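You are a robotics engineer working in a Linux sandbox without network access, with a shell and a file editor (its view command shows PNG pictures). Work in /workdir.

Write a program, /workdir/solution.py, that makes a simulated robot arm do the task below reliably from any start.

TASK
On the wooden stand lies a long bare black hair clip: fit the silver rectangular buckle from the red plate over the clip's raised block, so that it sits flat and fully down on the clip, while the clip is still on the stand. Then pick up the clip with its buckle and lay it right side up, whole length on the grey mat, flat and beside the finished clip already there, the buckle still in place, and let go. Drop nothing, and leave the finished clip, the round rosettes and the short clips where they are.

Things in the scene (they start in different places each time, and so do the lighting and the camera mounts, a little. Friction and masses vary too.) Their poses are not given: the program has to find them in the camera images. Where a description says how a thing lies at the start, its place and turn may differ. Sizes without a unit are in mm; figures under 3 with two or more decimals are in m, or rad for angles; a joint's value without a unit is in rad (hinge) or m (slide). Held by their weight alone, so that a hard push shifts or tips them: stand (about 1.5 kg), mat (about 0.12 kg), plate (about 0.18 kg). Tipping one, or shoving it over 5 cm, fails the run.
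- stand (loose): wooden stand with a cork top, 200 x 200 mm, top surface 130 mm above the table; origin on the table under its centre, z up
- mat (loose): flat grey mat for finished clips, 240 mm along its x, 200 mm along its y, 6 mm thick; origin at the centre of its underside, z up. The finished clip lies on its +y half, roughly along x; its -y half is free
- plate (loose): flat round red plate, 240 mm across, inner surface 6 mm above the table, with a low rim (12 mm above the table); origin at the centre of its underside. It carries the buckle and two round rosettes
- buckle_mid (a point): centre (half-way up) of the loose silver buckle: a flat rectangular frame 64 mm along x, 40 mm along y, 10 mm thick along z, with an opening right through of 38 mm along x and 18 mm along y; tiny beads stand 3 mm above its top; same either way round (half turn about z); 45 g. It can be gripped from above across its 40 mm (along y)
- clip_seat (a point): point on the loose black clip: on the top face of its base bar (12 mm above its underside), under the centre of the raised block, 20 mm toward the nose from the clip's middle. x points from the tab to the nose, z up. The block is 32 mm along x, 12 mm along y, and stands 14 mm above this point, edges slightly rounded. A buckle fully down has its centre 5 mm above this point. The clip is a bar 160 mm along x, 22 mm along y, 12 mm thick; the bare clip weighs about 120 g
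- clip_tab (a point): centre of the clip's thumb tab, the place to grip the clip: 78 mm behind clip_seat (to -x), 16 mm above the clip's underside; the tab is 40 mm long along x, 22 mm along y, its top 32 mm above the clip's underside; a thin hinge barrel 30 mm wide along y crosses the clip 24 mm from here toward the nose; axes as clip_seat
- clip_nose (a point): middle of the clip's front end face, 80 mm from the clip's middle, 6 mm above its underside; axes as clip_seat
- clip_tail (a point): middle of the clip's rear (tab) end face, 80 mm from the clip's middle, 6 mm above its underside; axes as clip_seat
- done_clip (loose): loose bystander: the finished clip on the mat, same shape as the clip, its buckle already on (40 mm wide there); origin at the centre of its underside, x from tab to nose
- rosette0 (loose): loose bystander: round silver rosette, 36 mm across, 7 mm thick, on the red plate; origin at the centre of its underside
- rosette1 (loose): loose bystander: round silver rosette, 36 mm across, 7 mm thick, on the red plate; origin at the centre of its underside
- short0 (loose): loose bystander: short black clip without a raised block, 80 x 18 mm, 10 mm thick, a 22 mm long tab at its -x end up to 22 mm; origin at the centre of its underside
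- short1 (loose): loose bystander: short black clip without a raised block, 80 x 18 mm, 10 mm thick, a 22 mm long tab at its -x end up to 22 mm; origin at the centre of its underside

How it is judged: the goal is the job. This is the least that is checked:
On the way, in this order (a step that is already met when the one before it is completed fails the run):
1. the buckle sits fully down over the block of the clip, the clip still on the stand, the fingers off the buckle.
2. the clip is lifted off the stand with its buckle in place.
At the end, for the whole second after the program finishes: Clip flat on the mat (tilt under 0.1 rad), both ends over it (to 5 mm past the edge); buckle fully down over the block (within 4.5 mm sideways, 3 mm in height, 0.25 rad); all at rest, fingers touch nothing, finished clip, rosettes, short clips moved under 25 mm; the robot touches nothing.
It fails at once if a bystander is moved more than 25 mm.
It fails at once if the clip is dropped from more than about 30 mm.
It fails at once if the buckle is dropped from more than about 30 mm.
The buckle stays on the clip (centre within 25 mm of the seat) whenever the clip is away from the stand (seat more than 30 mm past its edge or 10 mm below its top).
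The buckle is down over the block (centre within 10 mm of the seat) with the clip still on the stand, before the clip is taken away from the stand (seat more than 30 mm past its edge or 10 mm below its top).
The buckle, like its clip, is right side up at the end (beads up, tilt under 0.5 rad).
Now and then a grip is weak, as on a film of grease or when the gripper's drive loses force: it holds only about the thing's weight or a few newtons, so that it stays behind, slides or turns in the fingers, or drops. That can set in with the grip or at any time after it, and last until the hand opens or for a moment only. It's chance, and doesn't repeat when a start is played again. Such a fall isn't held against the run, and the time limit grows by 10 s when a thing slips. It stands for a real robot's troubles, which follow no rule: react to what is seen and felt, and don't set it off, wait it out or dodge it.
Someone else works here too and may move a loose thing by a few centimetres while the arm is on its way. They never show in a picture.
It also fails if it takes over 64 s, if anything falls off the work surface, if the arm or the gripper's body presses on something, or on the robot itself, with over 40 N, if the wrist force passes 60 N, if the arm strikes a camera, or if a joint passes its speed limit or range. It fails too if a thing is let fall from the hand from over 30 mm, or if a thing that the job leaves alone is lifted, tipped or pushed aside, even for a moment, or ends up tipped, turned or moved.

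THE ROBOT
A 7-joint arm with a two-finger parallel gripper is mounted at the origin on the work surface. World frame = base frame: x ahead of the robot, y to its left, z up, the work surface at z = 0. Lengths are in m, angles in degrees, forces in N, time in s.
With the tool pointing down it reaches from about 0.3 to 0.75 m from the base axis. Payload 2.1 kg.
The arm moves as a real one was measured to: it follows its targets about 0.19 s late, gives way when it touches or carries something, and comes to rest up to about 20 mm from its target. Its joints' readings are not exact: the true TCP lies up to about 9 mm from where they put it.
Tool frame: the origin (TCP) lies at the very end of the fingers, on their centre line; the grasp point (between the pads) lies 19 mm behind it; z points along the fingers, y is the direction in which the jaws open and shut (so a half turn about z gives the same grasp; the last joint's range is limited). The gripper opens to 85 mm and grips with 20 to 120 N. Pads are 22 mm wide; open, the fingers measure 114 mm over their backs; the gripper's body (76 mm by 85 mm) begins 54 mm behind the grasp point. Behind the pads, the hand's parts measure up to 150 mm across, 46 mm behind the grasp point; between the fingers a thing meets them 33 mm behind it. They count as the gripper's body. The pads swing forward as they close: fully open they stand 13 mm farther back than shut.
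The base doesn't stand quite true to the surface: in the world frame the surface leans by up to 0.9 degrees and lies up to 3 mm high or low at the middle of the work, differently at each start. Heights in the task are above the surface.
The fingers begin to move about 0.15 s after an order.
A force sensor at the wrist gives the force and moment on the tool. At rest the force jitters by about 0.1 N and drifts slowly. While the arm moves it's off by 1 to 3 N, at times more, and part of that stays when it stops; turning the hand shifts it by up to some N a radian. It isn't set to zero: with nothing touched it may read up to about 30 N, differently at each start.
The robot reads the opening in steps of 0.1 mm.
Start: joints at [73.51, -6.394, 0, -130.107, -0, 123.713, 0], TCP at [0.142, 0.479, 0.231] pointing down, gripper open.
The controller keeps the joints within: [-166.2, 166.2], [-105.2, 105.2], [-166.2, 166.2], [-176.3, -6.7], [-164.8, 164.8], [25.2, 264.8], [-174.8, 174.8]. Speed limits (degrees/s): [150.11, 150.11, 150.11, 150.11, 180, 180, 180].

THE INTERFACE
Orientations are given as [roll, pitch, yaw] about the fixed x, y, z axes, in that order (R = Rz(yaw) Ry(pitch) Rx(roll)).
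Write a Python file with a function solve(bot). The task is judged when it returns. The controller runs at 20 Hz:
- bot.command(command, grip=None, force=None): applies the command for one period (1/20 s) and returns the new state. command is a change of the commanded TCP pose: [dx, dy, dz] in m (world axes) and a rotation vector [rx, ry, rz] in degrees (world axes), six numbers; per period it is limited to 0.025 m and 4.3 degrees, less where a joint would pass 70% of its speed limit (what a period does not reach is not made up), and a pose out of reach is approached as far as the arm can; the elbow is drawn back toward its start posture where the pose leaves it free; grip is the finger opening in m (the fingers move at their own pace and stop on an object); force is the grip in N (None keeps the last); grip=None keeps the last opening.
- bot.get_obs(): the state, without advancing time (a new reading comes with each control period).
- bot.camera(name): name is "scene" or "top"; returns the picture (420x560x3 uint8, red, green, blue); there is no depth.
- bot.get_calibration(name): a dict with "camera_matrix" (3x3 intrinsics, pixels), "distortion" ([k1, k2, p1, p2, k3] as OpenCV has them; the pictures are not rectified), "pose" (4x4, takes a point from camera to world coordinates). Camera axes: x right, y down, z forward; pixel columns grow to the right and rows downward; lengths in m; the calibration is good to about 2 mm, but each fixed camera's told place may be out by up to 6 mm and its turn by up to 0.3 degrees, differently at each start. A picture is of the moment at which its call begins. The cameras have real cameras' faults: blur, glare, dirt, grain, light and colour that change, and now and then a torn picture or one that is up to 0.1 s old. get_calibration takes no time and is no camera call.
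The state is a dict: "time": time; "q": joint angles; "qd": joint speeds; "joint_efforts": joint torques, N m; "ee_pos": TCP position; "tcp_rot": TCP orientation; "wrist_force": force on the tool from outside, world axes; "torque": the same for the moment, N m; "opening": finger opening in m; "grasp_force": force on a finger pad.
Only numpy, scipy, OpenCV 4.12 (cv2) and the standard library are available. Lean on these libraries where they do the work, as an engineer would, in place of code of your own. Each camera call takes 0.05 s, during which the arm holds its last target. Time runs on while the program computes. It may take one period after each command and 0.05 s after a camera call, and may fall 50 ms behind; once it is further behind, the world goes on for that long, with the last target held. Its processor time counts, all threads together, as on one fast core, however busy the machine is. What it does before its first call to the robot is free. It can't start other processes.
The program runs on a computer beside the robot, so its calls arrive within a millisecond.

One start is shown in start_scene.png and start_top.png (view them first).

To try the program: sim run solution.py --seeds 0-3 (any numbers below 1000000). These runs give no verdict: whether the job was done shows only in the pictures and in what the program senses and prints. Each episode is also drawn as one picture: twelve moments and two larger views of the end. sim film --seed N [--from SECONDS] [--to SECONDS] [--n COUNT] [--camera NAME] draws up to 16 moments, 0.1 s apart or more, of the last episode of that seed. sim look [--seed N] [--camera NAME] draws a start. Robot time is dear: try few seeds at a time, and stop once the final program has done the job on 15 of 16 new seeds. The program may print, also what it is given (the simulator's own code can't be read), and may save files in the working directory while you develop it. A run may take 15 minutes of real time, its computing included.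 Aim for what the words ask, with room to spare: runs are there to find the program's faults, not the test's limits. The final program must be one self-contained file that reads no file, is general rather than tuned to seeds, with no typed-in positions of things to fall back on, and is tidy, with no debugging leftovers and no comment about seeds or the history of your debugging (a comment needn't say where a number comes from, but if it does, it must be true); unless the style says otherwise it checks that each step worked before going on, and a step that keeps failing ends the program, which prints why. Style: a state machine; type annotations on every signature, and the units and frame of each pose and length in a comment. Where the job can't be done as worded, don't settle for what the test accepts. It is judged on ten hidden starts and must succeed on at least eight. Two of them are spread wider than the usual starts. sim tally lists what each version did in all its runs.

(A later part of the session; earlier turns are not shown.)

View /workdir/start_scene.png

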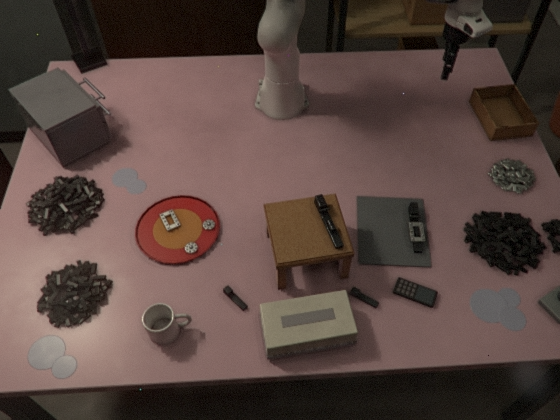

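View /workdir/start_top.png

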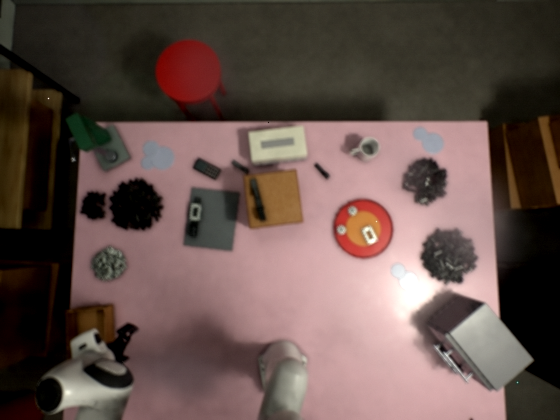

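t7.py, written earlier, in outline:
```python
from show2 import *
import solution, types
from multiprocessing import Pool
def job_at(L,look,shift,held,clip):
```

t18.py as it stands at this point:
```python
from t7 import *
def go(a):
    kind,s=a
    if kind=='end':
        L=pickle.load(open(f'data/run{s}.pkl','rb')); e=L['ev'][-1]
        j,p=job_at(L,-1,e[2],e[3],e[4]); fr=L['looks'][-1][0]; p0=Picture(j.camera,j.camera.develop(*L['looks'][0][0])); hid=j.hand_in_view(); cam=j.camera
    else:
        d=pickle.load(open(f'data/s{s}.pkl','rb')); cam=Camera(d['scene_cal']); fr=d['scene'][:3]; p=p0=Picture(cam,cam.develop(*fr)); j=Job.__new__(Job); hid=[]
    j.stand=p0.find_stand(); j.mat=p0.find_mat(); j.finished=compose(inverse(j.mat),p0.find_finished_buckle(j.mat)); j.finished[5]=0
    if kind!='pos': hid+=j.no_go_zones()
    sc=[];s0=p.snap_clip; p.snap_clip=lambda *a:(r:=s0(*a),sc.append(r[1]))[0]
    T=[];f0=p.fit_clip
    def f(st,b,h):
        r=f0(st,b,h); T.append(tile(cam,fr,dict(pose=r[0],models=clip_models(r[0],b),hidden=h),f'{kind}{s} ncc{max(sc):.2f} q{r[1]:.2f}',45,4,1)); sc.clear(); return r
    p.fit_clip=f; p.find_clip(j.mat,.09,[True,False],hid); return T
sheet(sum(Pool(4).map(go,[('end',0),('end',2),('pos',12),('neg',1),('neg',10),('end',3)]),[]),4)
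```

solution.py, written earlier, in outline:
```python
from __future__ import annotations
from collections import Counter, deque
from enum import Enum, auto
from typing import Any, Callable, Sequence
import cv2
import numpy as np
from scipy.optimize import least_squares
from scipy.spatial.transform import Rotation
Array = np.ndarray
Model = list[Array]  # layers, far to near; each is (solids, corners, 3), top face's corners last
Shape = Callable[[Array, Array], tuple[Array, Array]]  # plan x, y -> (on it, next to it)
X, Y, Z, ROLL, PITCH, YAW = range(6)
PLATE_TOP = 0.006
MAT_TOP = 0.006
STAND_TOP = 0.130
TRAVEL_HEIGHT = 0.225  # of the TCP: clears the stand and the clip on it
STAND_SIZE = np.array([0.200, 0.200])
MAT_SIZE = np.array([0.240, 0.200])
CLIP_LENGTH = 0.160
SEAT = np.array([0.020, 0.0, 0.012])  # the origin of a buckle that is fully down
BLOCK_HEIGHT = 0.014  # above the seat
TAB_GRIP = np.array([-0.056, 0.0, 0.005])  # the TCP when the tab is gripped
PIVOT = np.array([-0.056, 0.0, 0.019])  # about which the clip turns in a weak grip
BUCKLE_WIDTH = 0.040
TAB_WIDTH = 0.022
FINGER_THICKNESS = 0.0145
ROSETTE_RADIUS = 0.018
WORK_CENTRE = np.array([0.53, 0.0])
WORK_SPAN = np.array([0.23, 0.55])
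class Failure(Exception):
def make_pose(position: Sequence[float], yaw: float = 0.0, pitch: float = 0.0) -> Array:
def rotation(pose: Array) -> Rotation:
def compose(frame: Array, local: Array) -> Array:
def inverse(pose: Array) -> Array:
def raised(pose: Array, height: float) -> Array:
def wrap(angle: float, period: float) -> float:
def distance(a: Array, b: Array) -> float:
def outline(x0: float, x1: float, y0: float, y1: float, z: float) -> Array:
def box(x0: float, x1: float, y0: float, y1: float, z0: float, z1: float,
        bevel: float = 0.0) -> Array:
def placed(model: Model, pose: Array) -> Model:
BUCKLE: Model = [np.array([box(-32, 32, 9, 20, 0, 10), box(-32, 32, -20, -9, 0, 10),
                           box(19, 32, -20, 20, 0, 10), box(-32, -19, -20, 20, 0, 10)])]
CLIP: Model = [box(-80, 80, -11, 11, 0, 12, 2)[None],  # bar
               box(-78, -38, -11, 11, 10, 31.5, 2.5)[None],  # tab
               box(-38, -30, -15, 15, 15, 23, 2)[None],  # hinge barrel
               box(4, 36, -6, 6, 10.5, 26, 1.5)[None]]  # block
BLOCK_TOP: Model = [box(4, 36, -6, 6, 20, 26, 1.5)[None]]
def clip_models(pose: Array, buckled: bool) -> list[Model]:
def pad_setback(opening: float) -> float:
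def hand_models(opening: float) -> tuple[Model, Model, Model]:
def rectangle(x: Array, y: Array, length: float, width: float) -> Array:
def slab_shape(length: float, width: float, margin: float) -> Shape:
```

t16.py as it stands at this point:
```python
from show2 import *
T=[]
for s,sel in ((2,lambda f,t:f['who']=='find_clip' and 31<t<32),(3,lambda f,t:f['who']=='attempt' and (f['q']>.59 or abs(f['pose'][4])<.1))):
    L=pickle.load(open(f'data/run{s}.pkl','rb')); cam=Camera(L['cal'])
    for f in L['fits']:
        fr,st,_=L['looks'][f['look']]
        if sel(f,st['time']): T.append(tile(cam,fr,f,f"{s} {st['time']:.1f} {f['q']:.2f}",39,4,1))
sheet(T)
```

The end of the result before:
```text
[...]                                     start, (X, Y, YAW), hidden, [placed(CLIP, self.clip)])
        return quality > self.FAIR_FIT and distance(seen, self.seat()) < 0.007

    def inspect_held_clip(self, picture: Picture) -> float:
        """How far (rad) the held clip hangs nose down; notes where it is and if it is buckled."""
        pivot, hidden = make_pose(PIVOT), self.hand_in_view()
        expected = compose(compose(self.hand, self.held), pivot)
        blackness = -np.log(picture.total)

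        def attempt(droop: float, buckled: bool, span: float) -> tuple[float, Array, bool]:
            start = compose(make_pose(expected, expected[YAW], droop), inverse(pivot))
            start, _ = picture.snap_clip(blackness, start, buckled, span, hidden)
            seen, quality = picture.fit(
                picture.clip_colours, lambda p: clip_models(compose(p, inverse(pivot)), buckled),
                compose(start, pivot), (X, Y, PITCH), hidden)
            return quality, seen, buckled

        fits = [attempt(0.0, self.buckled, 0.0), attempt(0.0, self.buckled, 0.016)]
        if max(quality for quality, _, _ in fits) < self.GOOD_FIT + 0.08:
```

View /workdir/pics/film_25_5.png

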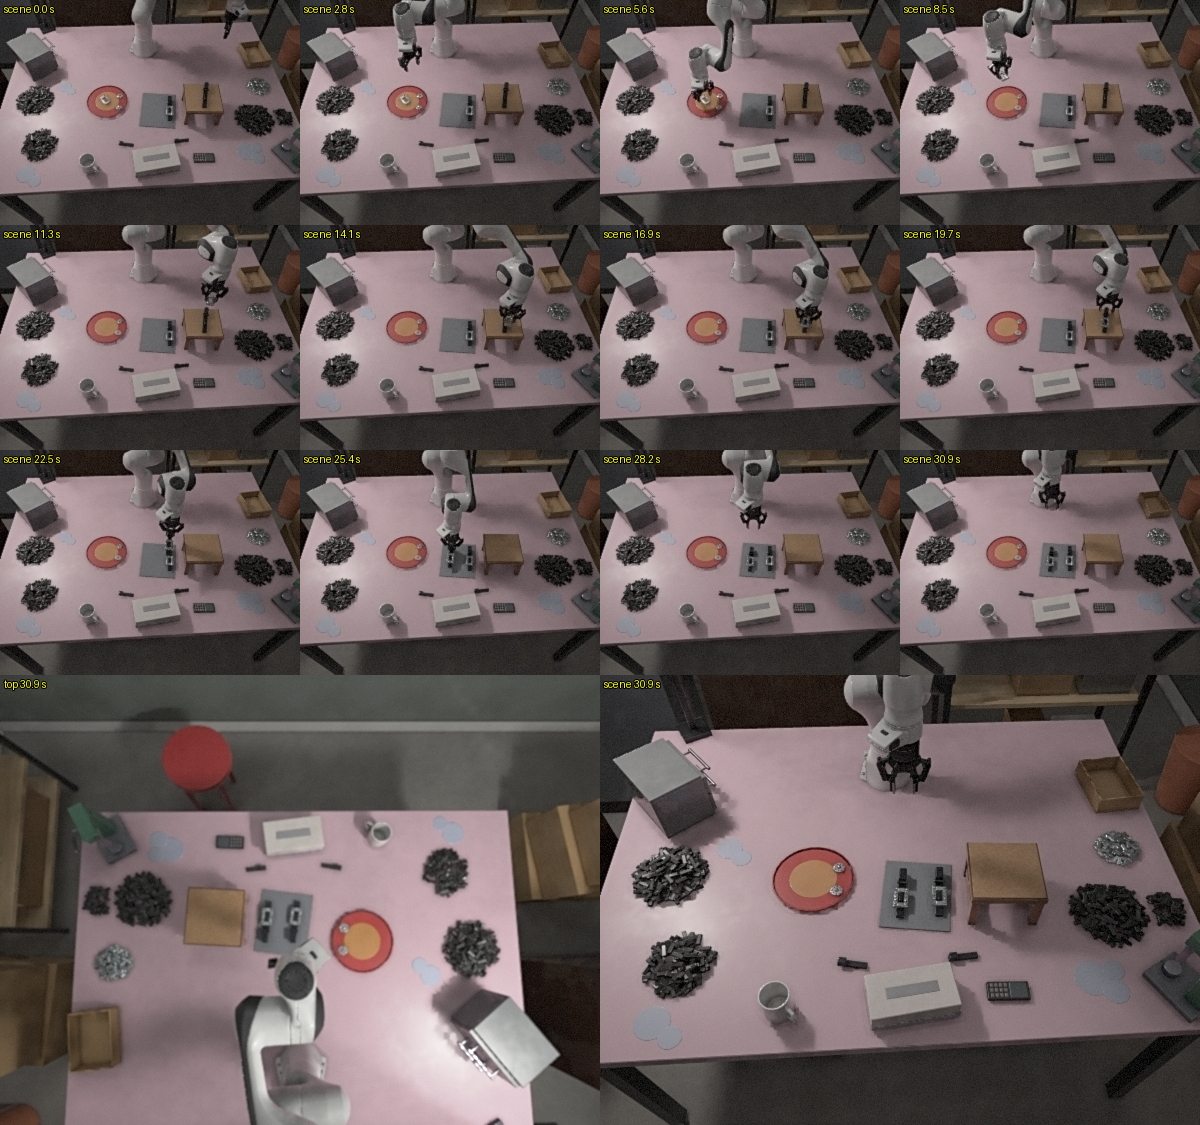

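```bash
cd /workdir && cat > t18.py <<'E'
from t7 import *
def setup(p0):
  j=Job.__new__(Job); j.stand=p0.find_stand(); j.mat=p0.find_mat(); f,q=p0.find_clip(j.mat,.09,True); j.finished=compose(inverse(j.mat),f); return j,q
d=pickle.load(open(f'data/s10.pkl','rb')); cam=Camera(d['scene_cal']); p=Picture(cam,cam.develop(*d['scene'][:3]))
j,q=setup(p); c,q=p.find_clip(j.mat,.09,True,j.no_go_zones()); U=[1e3,1e3,1e3,57,57,57]
print(j.finished*U,compose(inverse(j.mat),c)*U,q,j.mat*U,j.stand*U)
sheet([tile(cam,d['scene'][:3],dict(pose=c,models=clip_models(c,True),hidden=j.no_go_zones()),'x',60,4,1.5)],1)
E
OMP_NUM_THREADS=1 python3 t18.py
```

View /workdir/pics/z.png

```text
[ 7.9 58.1 -0.   0.   0.   0.5] [42.5 91.3 -0.   0.   0.   0.2] 0.890722342176793 [ 508.  -350.     6.     0.     0.     5.5] [414. 380. 130.   0.   0.  -9.]
```

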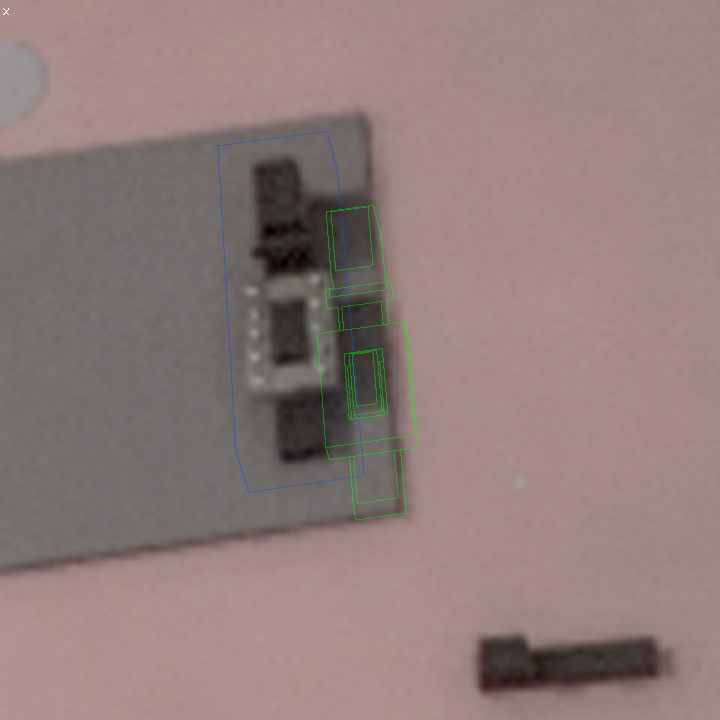

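```bash
cd /workdir && cat > moved.py <<'E'
import sys,pickle
from solution import *
np.set_printoptions(precision=1,suppress=True,linewidth=200)
rows=[]
for s in sys.argv[1:]:
  L=pickle.load(open(f'data/run{s}.pkl','rb')); cam=Camera(L['cal'])
  a=cam.develop(*L['looks'][0][0]); b=cam.develop(*(L['end'] if 'end' in L else L['looks'][-1][0]))
  p=Picture(cam,a); pl,m,st=p.find_plate(),p.find_mat(),p.find_stand()
  row=[]
  for c in (pl,m,st):
    x,y=cam.project(c[:3]); cut=lambda i:cv2.resize(cv2.getRectSubPix(i,(110,100),(x,y)),None,fx=3.5,fy=3.5,interpolation=cv2.INTER_CUBIC).mean(2)
    A,B=cut(a),cut(b); B*=np.median(A)/np.median(B); k=130/np.median(A)
    row.append(np.clip(cv2.merge([A,A,B])*k,0,255))
  r=np.hstack(row).astype('uint8'); cv2.putText(r,s,(2,20),0,.7,(0,255,0),2); rows.append(r)
cv2.imwrite('pics/z.png',np.vstack(rows))
E
python3 moved.py 2 3 4 5; cat e1.py | head -60
```

View /workdir/pics/z.png

```text
from __future__ import annotations
from dataclasses import dataclass
from typing import Any, Callable, Sequence
import cv2
import numpy as np
from scipy.spatial.transform import Rotation
cv2.setNumThreads(1)
Array = np.ndarray
PLATE_Z, STAND_Z, MAT_Z = 0.006, 0.130, 0.006

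def rz(yaw):
    return Rotation.from_euler("z", yaw).as_matrix()

class Camera:
    def __init__(self, cal):
        self.K = np.array(cal["camera_matrix"], float)
        pose = np.array(cal["pose"], float)
        self.centre = pose[:3, 3]
        self.P = self.K @ np.linalg.inv(pose)[:3]
        self.maps = cv2.initUndistortRectifyMap(self.K, np.array(cal["distortion"], float), None, self.K, (560, 420), cv2.CV_32FC1)
    def develop(self, frames):
        a, b, c = frames
        med = np.maximum(np.minimum(a, b), np.minimum(np.maximum(a, b), c))
        return cv2.remap(med, *self.maps, cv2.INTER_CUBIC).astype(np.float32)
    def project(self, pts):
        h = pts @ self.P[:, :3].T + self.P[:, 3]
        return h[..., :2] / h[..., 2:]
    def plan_view(self, img, corner, z, size, res):
        to_world = np.array([[0, res, corner[0]], [res, 0, corner[1]], [0, 0, z], [0, 0, 1]])
        return cv2.warpPerspective(img, self.P @ to_world, (int(size[1]/res), int(size[0]/res)), flags=cv2.INTER_LINEAR | cv2.WARP_INVERSE_MAP, borderMode=cv2.BORDER_REPLICATE)

def match(cam, feature, z, centre, span, res, reach, shape, yaws):
    n = int(np.ceil(reach/res))
    corner = np.asarray(centre[:2]) - np.asarray(span) - n*res
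    view = cam.plan_view(feature, corner, z, 2*(np.asarray(span)+n*res)+res, res)
    gx, gy = np.mgrid[-n:n+1, -n:n+1]*res
    best = (-np.inf, None)
    for yaw in yaws:
        c, s = np.cos(yaw), np.sin(yaw)
        pos, neg = shape(c*gx+s*gy, c*gy-s*gx)
        k = (pos/pos.sum() - neg/neg.sum()).astype(np.float32)
        _, score, _, (j, i) = cv2.minMaxLoc(cv2.matchTemplate(view, k, cv2.TM_CCORR))
        if score > best[0]:
            best = (score, np.array([*(corner+res*(np.array([i, j])+n)), z, yaw]))
    return best[1], best[0]

def rect(x, y, a, b):
    return (np.abs(x) <= a/2) & (np.abs(y) <= b/2)
def framed(a, b, m):
    return lambda x, y: (rect(x, y, a, b), rect(x, y, a+2*m, b+2*m) & ~rect(x, y, a, b))
def disc(r, m):
    return lambda x, y: (np.hypot(x, y) <= r, (np.hypot(x, y) > r) & (np.hypot(x, y) <= r+m))
def buckle_shape(x, y):
    frame = rect(x, y, .064, .040) & ~rect(x, y, .038, .018)
    return frame, rect(x, y, .076, .052) & ~frame
WORK_C, WORK_S = (0.55, 0.0), (0.25, 0.55)
def shades(img):
    r, g, b = cv2.split(cv2.GaussianBlur(img, (0, 0), 1.0))
    t = r+g+b+30
    return (r-g)/t, (g-b)/t, t
```

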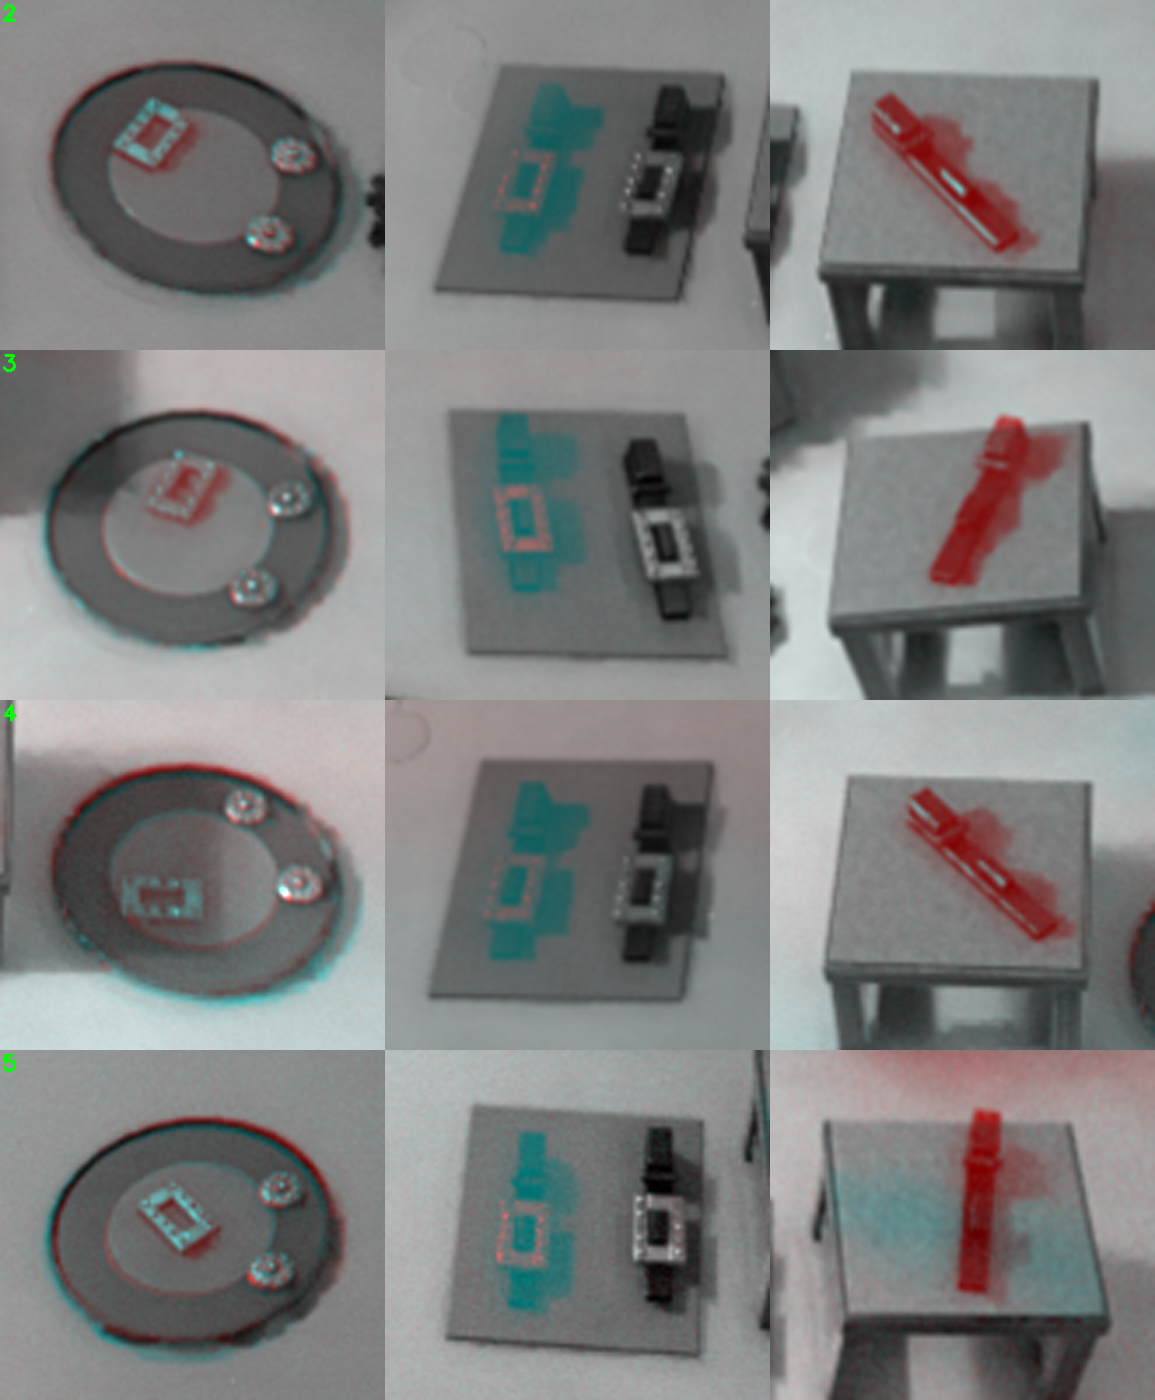

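```bash
cd /workdir && cat tr.py; python3 - <<'E'
import pickle
for s in (3,5):
    L=pickle.load(open(f'data/run{s}.pkl','rb')); print([(e[0],round(e[1],1)) for e in L['ev']][:4])
E
python3 tr.py 5 2 4.6 8.2; python3 tr.py 3 2 4 8
```

```text
import sys,pickle,numpy as np
np.set_printoptions(precision=1,suppress=True,linewidth=200)
L=pickle.load(open(f'data/run{sys.argv[1]}.pkl','rb')); k=int(sys.argv[2]); r=list(map(float,sys.argv[3:]))
for i,(t,p,tr,o) in enumerate(L['steps']):
  if i%k==0 and any(a<=o['time']<=b for a,b in zip(r[::2],r[1::2])): print(f"{o['time']:.2f}",t[:3]*1e3,(p-t)[:3]*1e3,np.degrees(p-t)[3:],'trim',tr[:3]*1e3,'F',o['wrist_force'],np.round(o['torque'][:2]*100),round(o['opening']*1e3,1),round(o['grasp_force']))
[('survey', 0.0), ('pick_buckle', 0.1), ('view_clip', 7.1), ('touch_block', 9.5)]
[('survey', 0.0), ('pick_buckle', 0.1), ('view_clip', 7.5), ('touch_block', 10.8)]
4.66 [ 423.7 -254.6   29.7] [-3.2  2.3 17.2] [1.  0.2 0. ] trim [0. 0. 0.] F [ 2.  -7.6 -1. ] [-47. -16.] 68.0 0
4.76 [ 424.  -254.5   24. ] [-2.1  2.3 19.1] [0.8 0.1 0.2] trim [0. 0. 0.] F [ 1.8 -7.2 -0.8] [-50. -18.] 68.0 0
4.86 [ 424.  -254.5   22.4] [-2.1  2.3 13.1] [0.7 0.2 0.1] trim [ 0.3 -0.4  0. ] F [ 1.3 -7.1 -1.2] [-49. -17.] 68.0 0
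4.96 [ 424.  -254.5   20.8] [-3.4  2.4  6.9] [0.7 0.5 0.1] trim [ 1.1 -1.1  0. ] F [ 1.3 -7.2 -2. ] [-47. -15.] 68.0 0
5.06 [ 424.  -254.5   19.2] [-4.   2.2  3.2] [0.7 0.6 0.2] trim [ 2.  -1.9  0. ] F [ 1.7 -7.1 -1.8] [-48. -16.] 68.0 0
5.16 [ 424.  -254.5   17.6] [-3.6  1.8  2.1] [0.6 0.5 0.1] trim [ 3.  -2.5  0. ] F [ 2.1 -7.6 -1.5] [-48. -16.] 68.0 0
5.26 [ 424.  -254.5   16. ] [-2.7  1.2  2.6] [0.4 0.3 0. ] trim [ 4. -3.  0.] F [ 1.9 -7.6 -1.4] [-46. -15.] 68.0 0
5.36 [ 424.  -254.5   14.4] [-1.6  0.6  3.6] [ 0.2  0.  -0.1] trim [ 4.7 -3.4  0. ] F [ 1.8 -7.5 -1.5] [-50. -17.] 68.0 0
5.46 [ 424.  -254.5   12.8] [-0.8  0.2  4.3] [ 0.  -0.2 -0.2] trim [ 5.2 -3.5  0. ] F [ 1.8 -7.5 -1.8] [-50. -15.] 68.0 0
5.56 [ 424.  -254.5   11.2] [-0.2  0.2  4.7] [-0.  -0.3 -0.2] trim [ 5.4 -3.6  0. ] F [ 2.1 -7.9 -1.5] [-49. -15.] 68.0 0
5.66 [ 424.  -254.5    9.6] [0.1 0.6 4.7] [-0.  -0.4 -0.2] trim [ 5.4 -3.7  0. ] F [ 1.6 -7.9 -1.7] [-49. -15.] 68.0 0
5.76 [ 424.  -254.5    8. ] [0.2 1.1 4.5] [-0.  -0.5 -0.2] trim [ 5.4 -3.9  0. ] F [ 1.7 -7.7 -1.5] [-48. -16.] 68.0 0
5.86 [ 424.  -254.5    6.4] [0.1 1.6 4.3] [ 0.  -0.5 -0.1] trim [ 5.3 -4.3  0. ] F [ 1.7 -7.8 -1.1] [-47. -13.] 68.0 0
5.96 [ 424.  -254.5    4.8] [-0.1  1.6  4.2] [ 0.1 -0.4  0.1] trim [ 5.3 -4.8  0. ] F [ 1.6 -7.4 -1.2] [-47. -13.] 68.0 0
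6.06 [ 424.  -254.5    3.2] [-0.4  1.1  4.3] [ 0.1 -0.3  0.4] trim [ 5.4 -5.3  0. ] F [ 2.  -7.7 -1.5] [-48. -17.] 68.0 0
6.16 [ 424.  -254.5    1.6] [-0.5  0.3  4.5] [ 0.1 -0.2  0.6] trim [ 5.5 -5.6  0. ] F [ 1.8 -7.7 -1.3] [-49. -14.] 68.0 0
6.26 [ 424.  -254.5   -0. ] [-0.6 -0.4  4.6] [ 0.  -0.1  0.7] trim [ 5.7 -5.6  0. ] F [ 1.7 -7.6 -1.6] [-49. -15.] 68.0 0
6.36 [ 424.  -254.5   -1.6] [-0.5 -0.8  4.6] [0.  0.  0.6] trim [ 5.9 -5.5  0. ] F [ 1.8 -7.6 -1.4] [-48. -14.] 68.0 0
6.46 [ 424.  -254.5   -3.2] [-0.2 -0.8  4.6] [-0.   0.1  0.5] trim [ 6.  -5.2  0. ] F [ 1.9 -7.5 -1.6] [-46. -15.] 68.0 0
6.56 [ 424.  -254.5   -4.8] [ 0.  -0.5  4.5] [-0.   0.1  0.3] trim [ 6.1 -5.   0. ] F [ 1.7 -8.1 -1.4] [-47. -14.] 68.0 0
6.66 [ 424.  -254.5   -6.4] [ 0.2 -0.2  4.5] [-0.   0.1  0.2] trim [ 6.  -4.9  0. ] F [ 2.3 -7.8 -1.3] [-49. -16.] 68.0 0
6.76 [ 424.  -254.5   -8. ] [0.3 0.  4.4] [-0.   0.1  0. ] trim [ 5.9 -4.8  0. ] F [ 1.7 -8.1 -1.5] [-47. -16.] 68.0 0
6.86 [ 424.  -254.5   -8.8] [ 0.6 -0.2  4.8] [-0.  0. -0.] trim [ 5.9 -4.8  0. ] F [ 0.3 -6.8  2.9] [-10.  37.] 68.0 2
6.96 [ 424.  -254.5   -4.1] [ 0.6 -0.2 -0. ] [ 0. -0. -0.] trim [ 5.9 -4.8  0. ] F [-0.6 -6.1  6.6] [19. 65.] 68.0 4
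7.06 [ 424.  -254.5    5. ] [ 1.  -0.6 -9. ] [-0.  0. -0.] trim [ 5.9 -4.8  0. ] F [ 1.  -6.9 -0.6] [-21.   1.] 68.0 1
7.16 [ 424.  -254.5    5. ] [ 2.  -2.1 -8.1] [-0.2  0.2 -0.1] trim [ 5.9 -4.8  0. ] F [ 1.4 -7.8 -1.5] [-49. -14.] 68.0 0
7.26 [ 424.  -254.5    5. ] [ 3.9 -2.8 -5.3] [-0.5  0.1 -0. ] trim [ 5.9 -4.8  0. ] F [ 2.1 -8.3 -0.5] [-52. -20.] 55.0 0
7.36 [ 424.  -254.5    5. ] [ 5.4 -3.4 -3.2] [-0.7  0.  -0.1] trim [ 5.9 -4.8  0. ] F [ 0.6 -6.3  4.4] [ 6. 28.] 39.9 4
7.46 [ 424.  -254.5    5. ] [ 6.2 -4.1 -1.5] [-0.8 -0.  -0.1] trim [ 5.9 -4.8  0. ] F [ 2.1 -7.9 -1.4] [-48. -18.] 38.5 52
7.56 [ 424.  -254.5   12. ] [ 5.9 -4.2 -8.7] [-0.8 -0.  -0.1] trim [ 5.9 -4.8  0. ] F [ 1.6 -7.5 -1.9] [-45. -11.] 38.5 52
7.66 [ 424.  -254.5   30.7] [  5.7  -4.7 -27.4] [-0.8  0.  -0.1] trim [ 5.9 -4.8  0. ] F [ 1.5 -7.5 -2.5] [-43. -11.] 38.5 52
7.76 [ 424.  -254.5   58. ] [  6.4  -5.6 -51.3] [-1.   0.2 -0. ] trim [ 5.9 -4.8  0. ] F [ 1.6 -7.5 -3.4] [-46.  -9.] 38.5 52
7.86 [ 424.  -254.5   90.7] [  7.8  -5.3 -71.8] [-0.8  0.3  0. ] trim [ 5.9 -4.8  0. ] F [ 1.6 -7.7 -3.9] [-45. -11.] 38.5 52
7.96 [ 424.  -254.5  125.4] [ 10.9  -5.2 -82.5] [-0.5  0.4  0.1] trim [ 5.9 -4.8  0. ] F [ 2.  -7.6 -3.9] [-45. -15.] 38.5 52
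8.06 [ 424.  -254.5  159.1] [ 14.2  -5.5 -82. ] [-0.3  0.2  0.1] trim [ 5.9 -4.8  0. ] F [ 2.9 -7.2 -2.6] [-48. -16.] 38.5 52
8.16 [ 424.1 -253.6  188.5] [ 15.8  -6.9 -72. ] [-0.4  0.   0.2] trim [ 5.9 -4.8  0. ] F [ 2.3 -8.2 -1.7] [-47. -17.] 38.5 52
4.06 [481.2 -84.2  48. ] [-3.3  1.1 -0.2] [-0.8  0.5 -0.4] trim [0. 0. 0.] F [ 3.  -0.2  0.1] [  6. -11.] 68.0 0
4.16 [481.8 -86.6  35.8] [-3.9  3.6 11.9] [-0.7  0.5 -0.2] trim [0. 0. 0.] F [ 2.9 -0.1  0.2] [ 7. -9.] 68.0 0
4.26 [482.3 -88.5  25.7] [-3.5  4.7 20.5] [-0.6  0.3 -0. ] trim [0. 0. 0.] F [ 3.3 -0.1  0.9] [  7. -11.] 68.0 0
4.36 [482.4 -88.9  23.2] [-3.1  2.9 17. ] [-0.6  0.1 -0.2] trim [0. 0. 0.] F [ 3.2 -0.9  0.6] [  5. -10.] 68.0 0
4.46 [482.4 -88.9  21.6] [-4.3  0.7 10.1] [-0.7  0.2 -0.3] trim [ 1.  -0.7  0. ] F [ 2.6 -0.4  0.2] [ 3. -7.] 68.0 0
4.56 [482.4 -88.9  20. ] [-5.7 -0.4  4.7] [-0.9  0.3 -0.3] trim [ 1.9 -0.9  0. ] F [ 2.8 -0.1 -0.6] [ 4. -9.] 68.0 0
4.66 [482.4 -88.9  18.4] [-6.  -0.7  2.2] [-0.8  0.4 -0.2] trim [ 2.9 -0.7  0. ] F [ 2.9 -0.1 -0.2] [ 4. -9.] 68.0 0
4.76 [482.4 -88.9  16.8] [-5.2 -0.5  2.2] [-0.6  0.3 -0.1] trim [ 3.8 -0.5  0. ] F [ 2.8  0.  -0.3] [ 5. -9.] 68.0 0
4.86 [482.4 -88.9  15.2] [-3.9 -0.2  3.3] [-0.4  0.2 -0.1] trim [ 4.8 -0.4  0. ] F [3.  0.  0.2] [ 3. -9.] 68.0 0
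4.96 [482.4 -88.9  13.6] [-2.7  0.1  4.3] [-0.2  0.  -0. ] trim [ 5.8 -0.3  0. ] F [ 2.8 -0.2  0. ] [ 5. -9.] 68.0 0
5.06 [482.4 -88.9  12. ] [-1.8  0.2  4.9] [ 0. -0.  0.] trim [ 6.6 -0.4  0. ] F [ 3.1 -0.3  0.1] [ 5. -9.] 68.0 0
5.16 [482.4 -88.9  10.4] [-1.1  0.3  5.1] [ 0.1 -0.1  0. ] trim [ 7.1 -0.4  0. ] F [ 3.1 -0.4  0. ] [ 4. -7.] 68.0 0
5.26 [482.4 -88.9   8.8] [-0.5  0.3  5.1] [ 0.2 -0.1  0. ] trim [ 7.4 -0.5  0. ] F [ 3.1 -0.3  0. ] [ 4. -7.] 68.0 0
5.36 [482.4 -88.9   7.2] [0.1 0.4 5. ] [ 0.2 -0.   0. ] trim [ 7.5 -0.6  0. ] F [ 3.1 -0.2  0.2] [ 4. -7.] 68.0 0
5.46 [482.4 -88.9   5.6] [0.4 0.5 4.8] [0.2 0.  0. ] trim [ 7.5 -0.8  0. ] F [ 3.1 -0.3  0.3] [ 4. -8.] 68.0 0
5.56 [482.4 -88.9   4. ] [0.7 0.6 4.7] [ 0.2  0.  -0. ] trim [ 7.3 -0.9  0. ] F [ 3.3 -0.2  0. ] [ 4. -8.] 68.0 0
5.66 [482.4 -88.9   2.4] [0.8 0.6 4.7] [ 0.3  0.1 -0. ] trim [ 7.1 -1.1  0. ] F [ 3.  -0.3  0.1] [ 5. -9.] 68.0 0
5.76 [482.4 -88.9   0.8] [0.7 0.7 4.6] [ 0.3  0.1 -0. ] trim [ 6.8 -1.3  0. ] F [ 3.2 -0.2  0.4] [  4. -10.] 68.0 0
5.86 [482.4 -88.9  -0.8] [0.6 0.7 4.6] [ 0.3  0.1 -0. ] trim [ 6.6 -1.5  0. ] F [ 3.  -0.3  0.1] [ 4. -8.] 68.0 0
5.96 [482.4 -88.9  -2.4] [0.4 0.7 4.6] [ 0.3  0.1 -0.1] trim [ 6.4 -1.8  0. ] F [ 3.1 -0.3  0.1] [ 3. -8.] 68.0 0
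6.06 [482.4 -88.9  -4. ] [0.3 0.7 4.7] [ 0.3  0.1 -0. ] trim [ 6.3 -2.   0. ] F [ 2.7 -0.2  0.4] [ 4. -8.] 68.0 0
6.16 [482.4 -88.9  -5.6] [0.1 0.5 4.7] [0.2 0.1 0.1] trim [ 6.2 -2.2  0. ] F [ 3.  -0.4  0.3] [ 3. -7.] 68.0 0
6.26 [482.4 -88.9  -7.2] [-0.1  0.1  4.7] [0.2 0.  0.3] trim [ 6.2 -2.4  0. ] F [3.  0.1 0.3] [  5. -10.] 68.0 0
6.36 [482.4 -88.9  -8.8] [-0.2 -0.3  4.8] [0.1 0.  0.4] trim [ 6.2 -2.4  0. ] F [ 3.1 -0.  -0. ] [ 4. -9.] 68.0 0
6.46 [482.4 -88.9  -9.6] [ 0.4 -0.4  5.3] [ 0.1 -0.   0.5] trim [ 6.3 -2.3  0. ] F [ 2.2 -0.   3.1] [19. 12.] 68.0 1
6.56 [482.4 -88.9  -4.4] [ 0.5 -0.4  0. ] [ 0.1 -0.   0.6] trim [ 6.3 -2.3  0. ] F [1.6 0.1 4.2] [24. 23.] 68.0 2
6.66 [482.4 -88.9   4.7] [ 0.8 -0.6 -8.9] [ 0.1 -0.1  0.7] trim [ 6.3 -2.3  0. ] F [2.3 0.5 0.6] [16.  5.] 68.0 0
6.76 [482.4 -88.9   4.7] [ 2.6 -1.4 -7.9] [ 0.  -0.3  0.9] trim [ 6.3 -2.3  0. ] F [3.3 0.1 0.2] [ 6. -6.] 68.0 0
6.86 [482.4 -88.9   4.7] [ 5.5 -1.5 -5.7] [ 0.1 -0.6  1. ] trim [ 6.3 -2.3  0. ] F [3.6 0.3 0.5] [  5. -17.] 55.0 0
6.96 [482.4 -88.9   4.7] [ 7.5 -1.3 -3.4] [ 0.2 -0.9  1. ] trim [ 6.3 -2.3  0. ] F [2.7 0.  2.4] [ 2. -0.] 39.9 13
7.06 [482.4 -88.9   4.7] [ 8.1 -1.8 -2.4] [ 0.2 -1.   1. ] trim [ 6.3 -2.3  0. ] F [ 2.7 -0.3 -0.8] [5. 0.] 38.6 52
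7.16 [482.4 -88.9  11.7] [ 7.9 -2.5 -9.4] [ 0.2 -1.   1. ] trim [ 6.3 -2.3  0. ] F [ 2.9 -0.5 -0.4] [ 4. -5.] 38.6 52
7.26 [482.4 -88.9  30.4] [  7.8  -3.1 -28. ] [ 0.1 -1.   1. ] trim [ 6.3 -2.3  0. ] F [ 2.8 -0.4 -1.2] [ 4. -1.] 38.6 52
7.36 [482.4 -88.9  57.8] [  8.3  -3.4 -51.8] [ 0. -1.  1.] trim [ 6.3 -2.3  0. ] F [ 2.7 -0.4 -2.1] [ 4. -5.] 38.6 52
7.46 [482.4 -88.9  90.4] [  9.1  -2.6 -72. ] [-0.1 -0.7  1. ] trim [ 6.3 -2.3  0. ] F [ 2.7 -0.1 -2.3] [ 6. -4.] 38.6 52
7.56 [482.4 -88.9 125.2] [ 11.8  -1.8 -82.4] [-0.  -0.4  1.1] trim [ 6.3 -2.3  0. ] F [ 3.7 -0.7 -2.3] [ 5. -8.] 38.6 52
7.66 [482.4 -88.9 158.8] [ 14.9  -1.3 -81.8] [ 0.1 -0.2  1.1] trim [ 6.3 -2.3  0. ] F [ 2.6 -0.8 -1.5] [ 5. -8.] 38.6 52
7.76 [481.7 -90.4 188.4] [ 17.3   0.3 -72. ] [ 0.3 -0.3  1. ] trim [ 6.3 -2.3  0. ] F [ 2.9 -0.5 -0.2] [  4. -14.] 38.6 52
7.86 [ 476.2 -102.3  211.9] [ 22.2  12.  -56.8] [ 0.5 -0.5  0.7] trim [ 6.3 -2.3  0. ] F [ 2.9 -0.8  0.6] [  8. -10.] 38.6 52
7.96 [ 466.1 -124.2  226.1] [ 28.8  30.3 -37.8] [ 0.6 -0.8 -0.1] trim [ 6.3 -2.3  0. ] F [3.1 0.9 1.5] [ 14. -11.] 38.6 52
```

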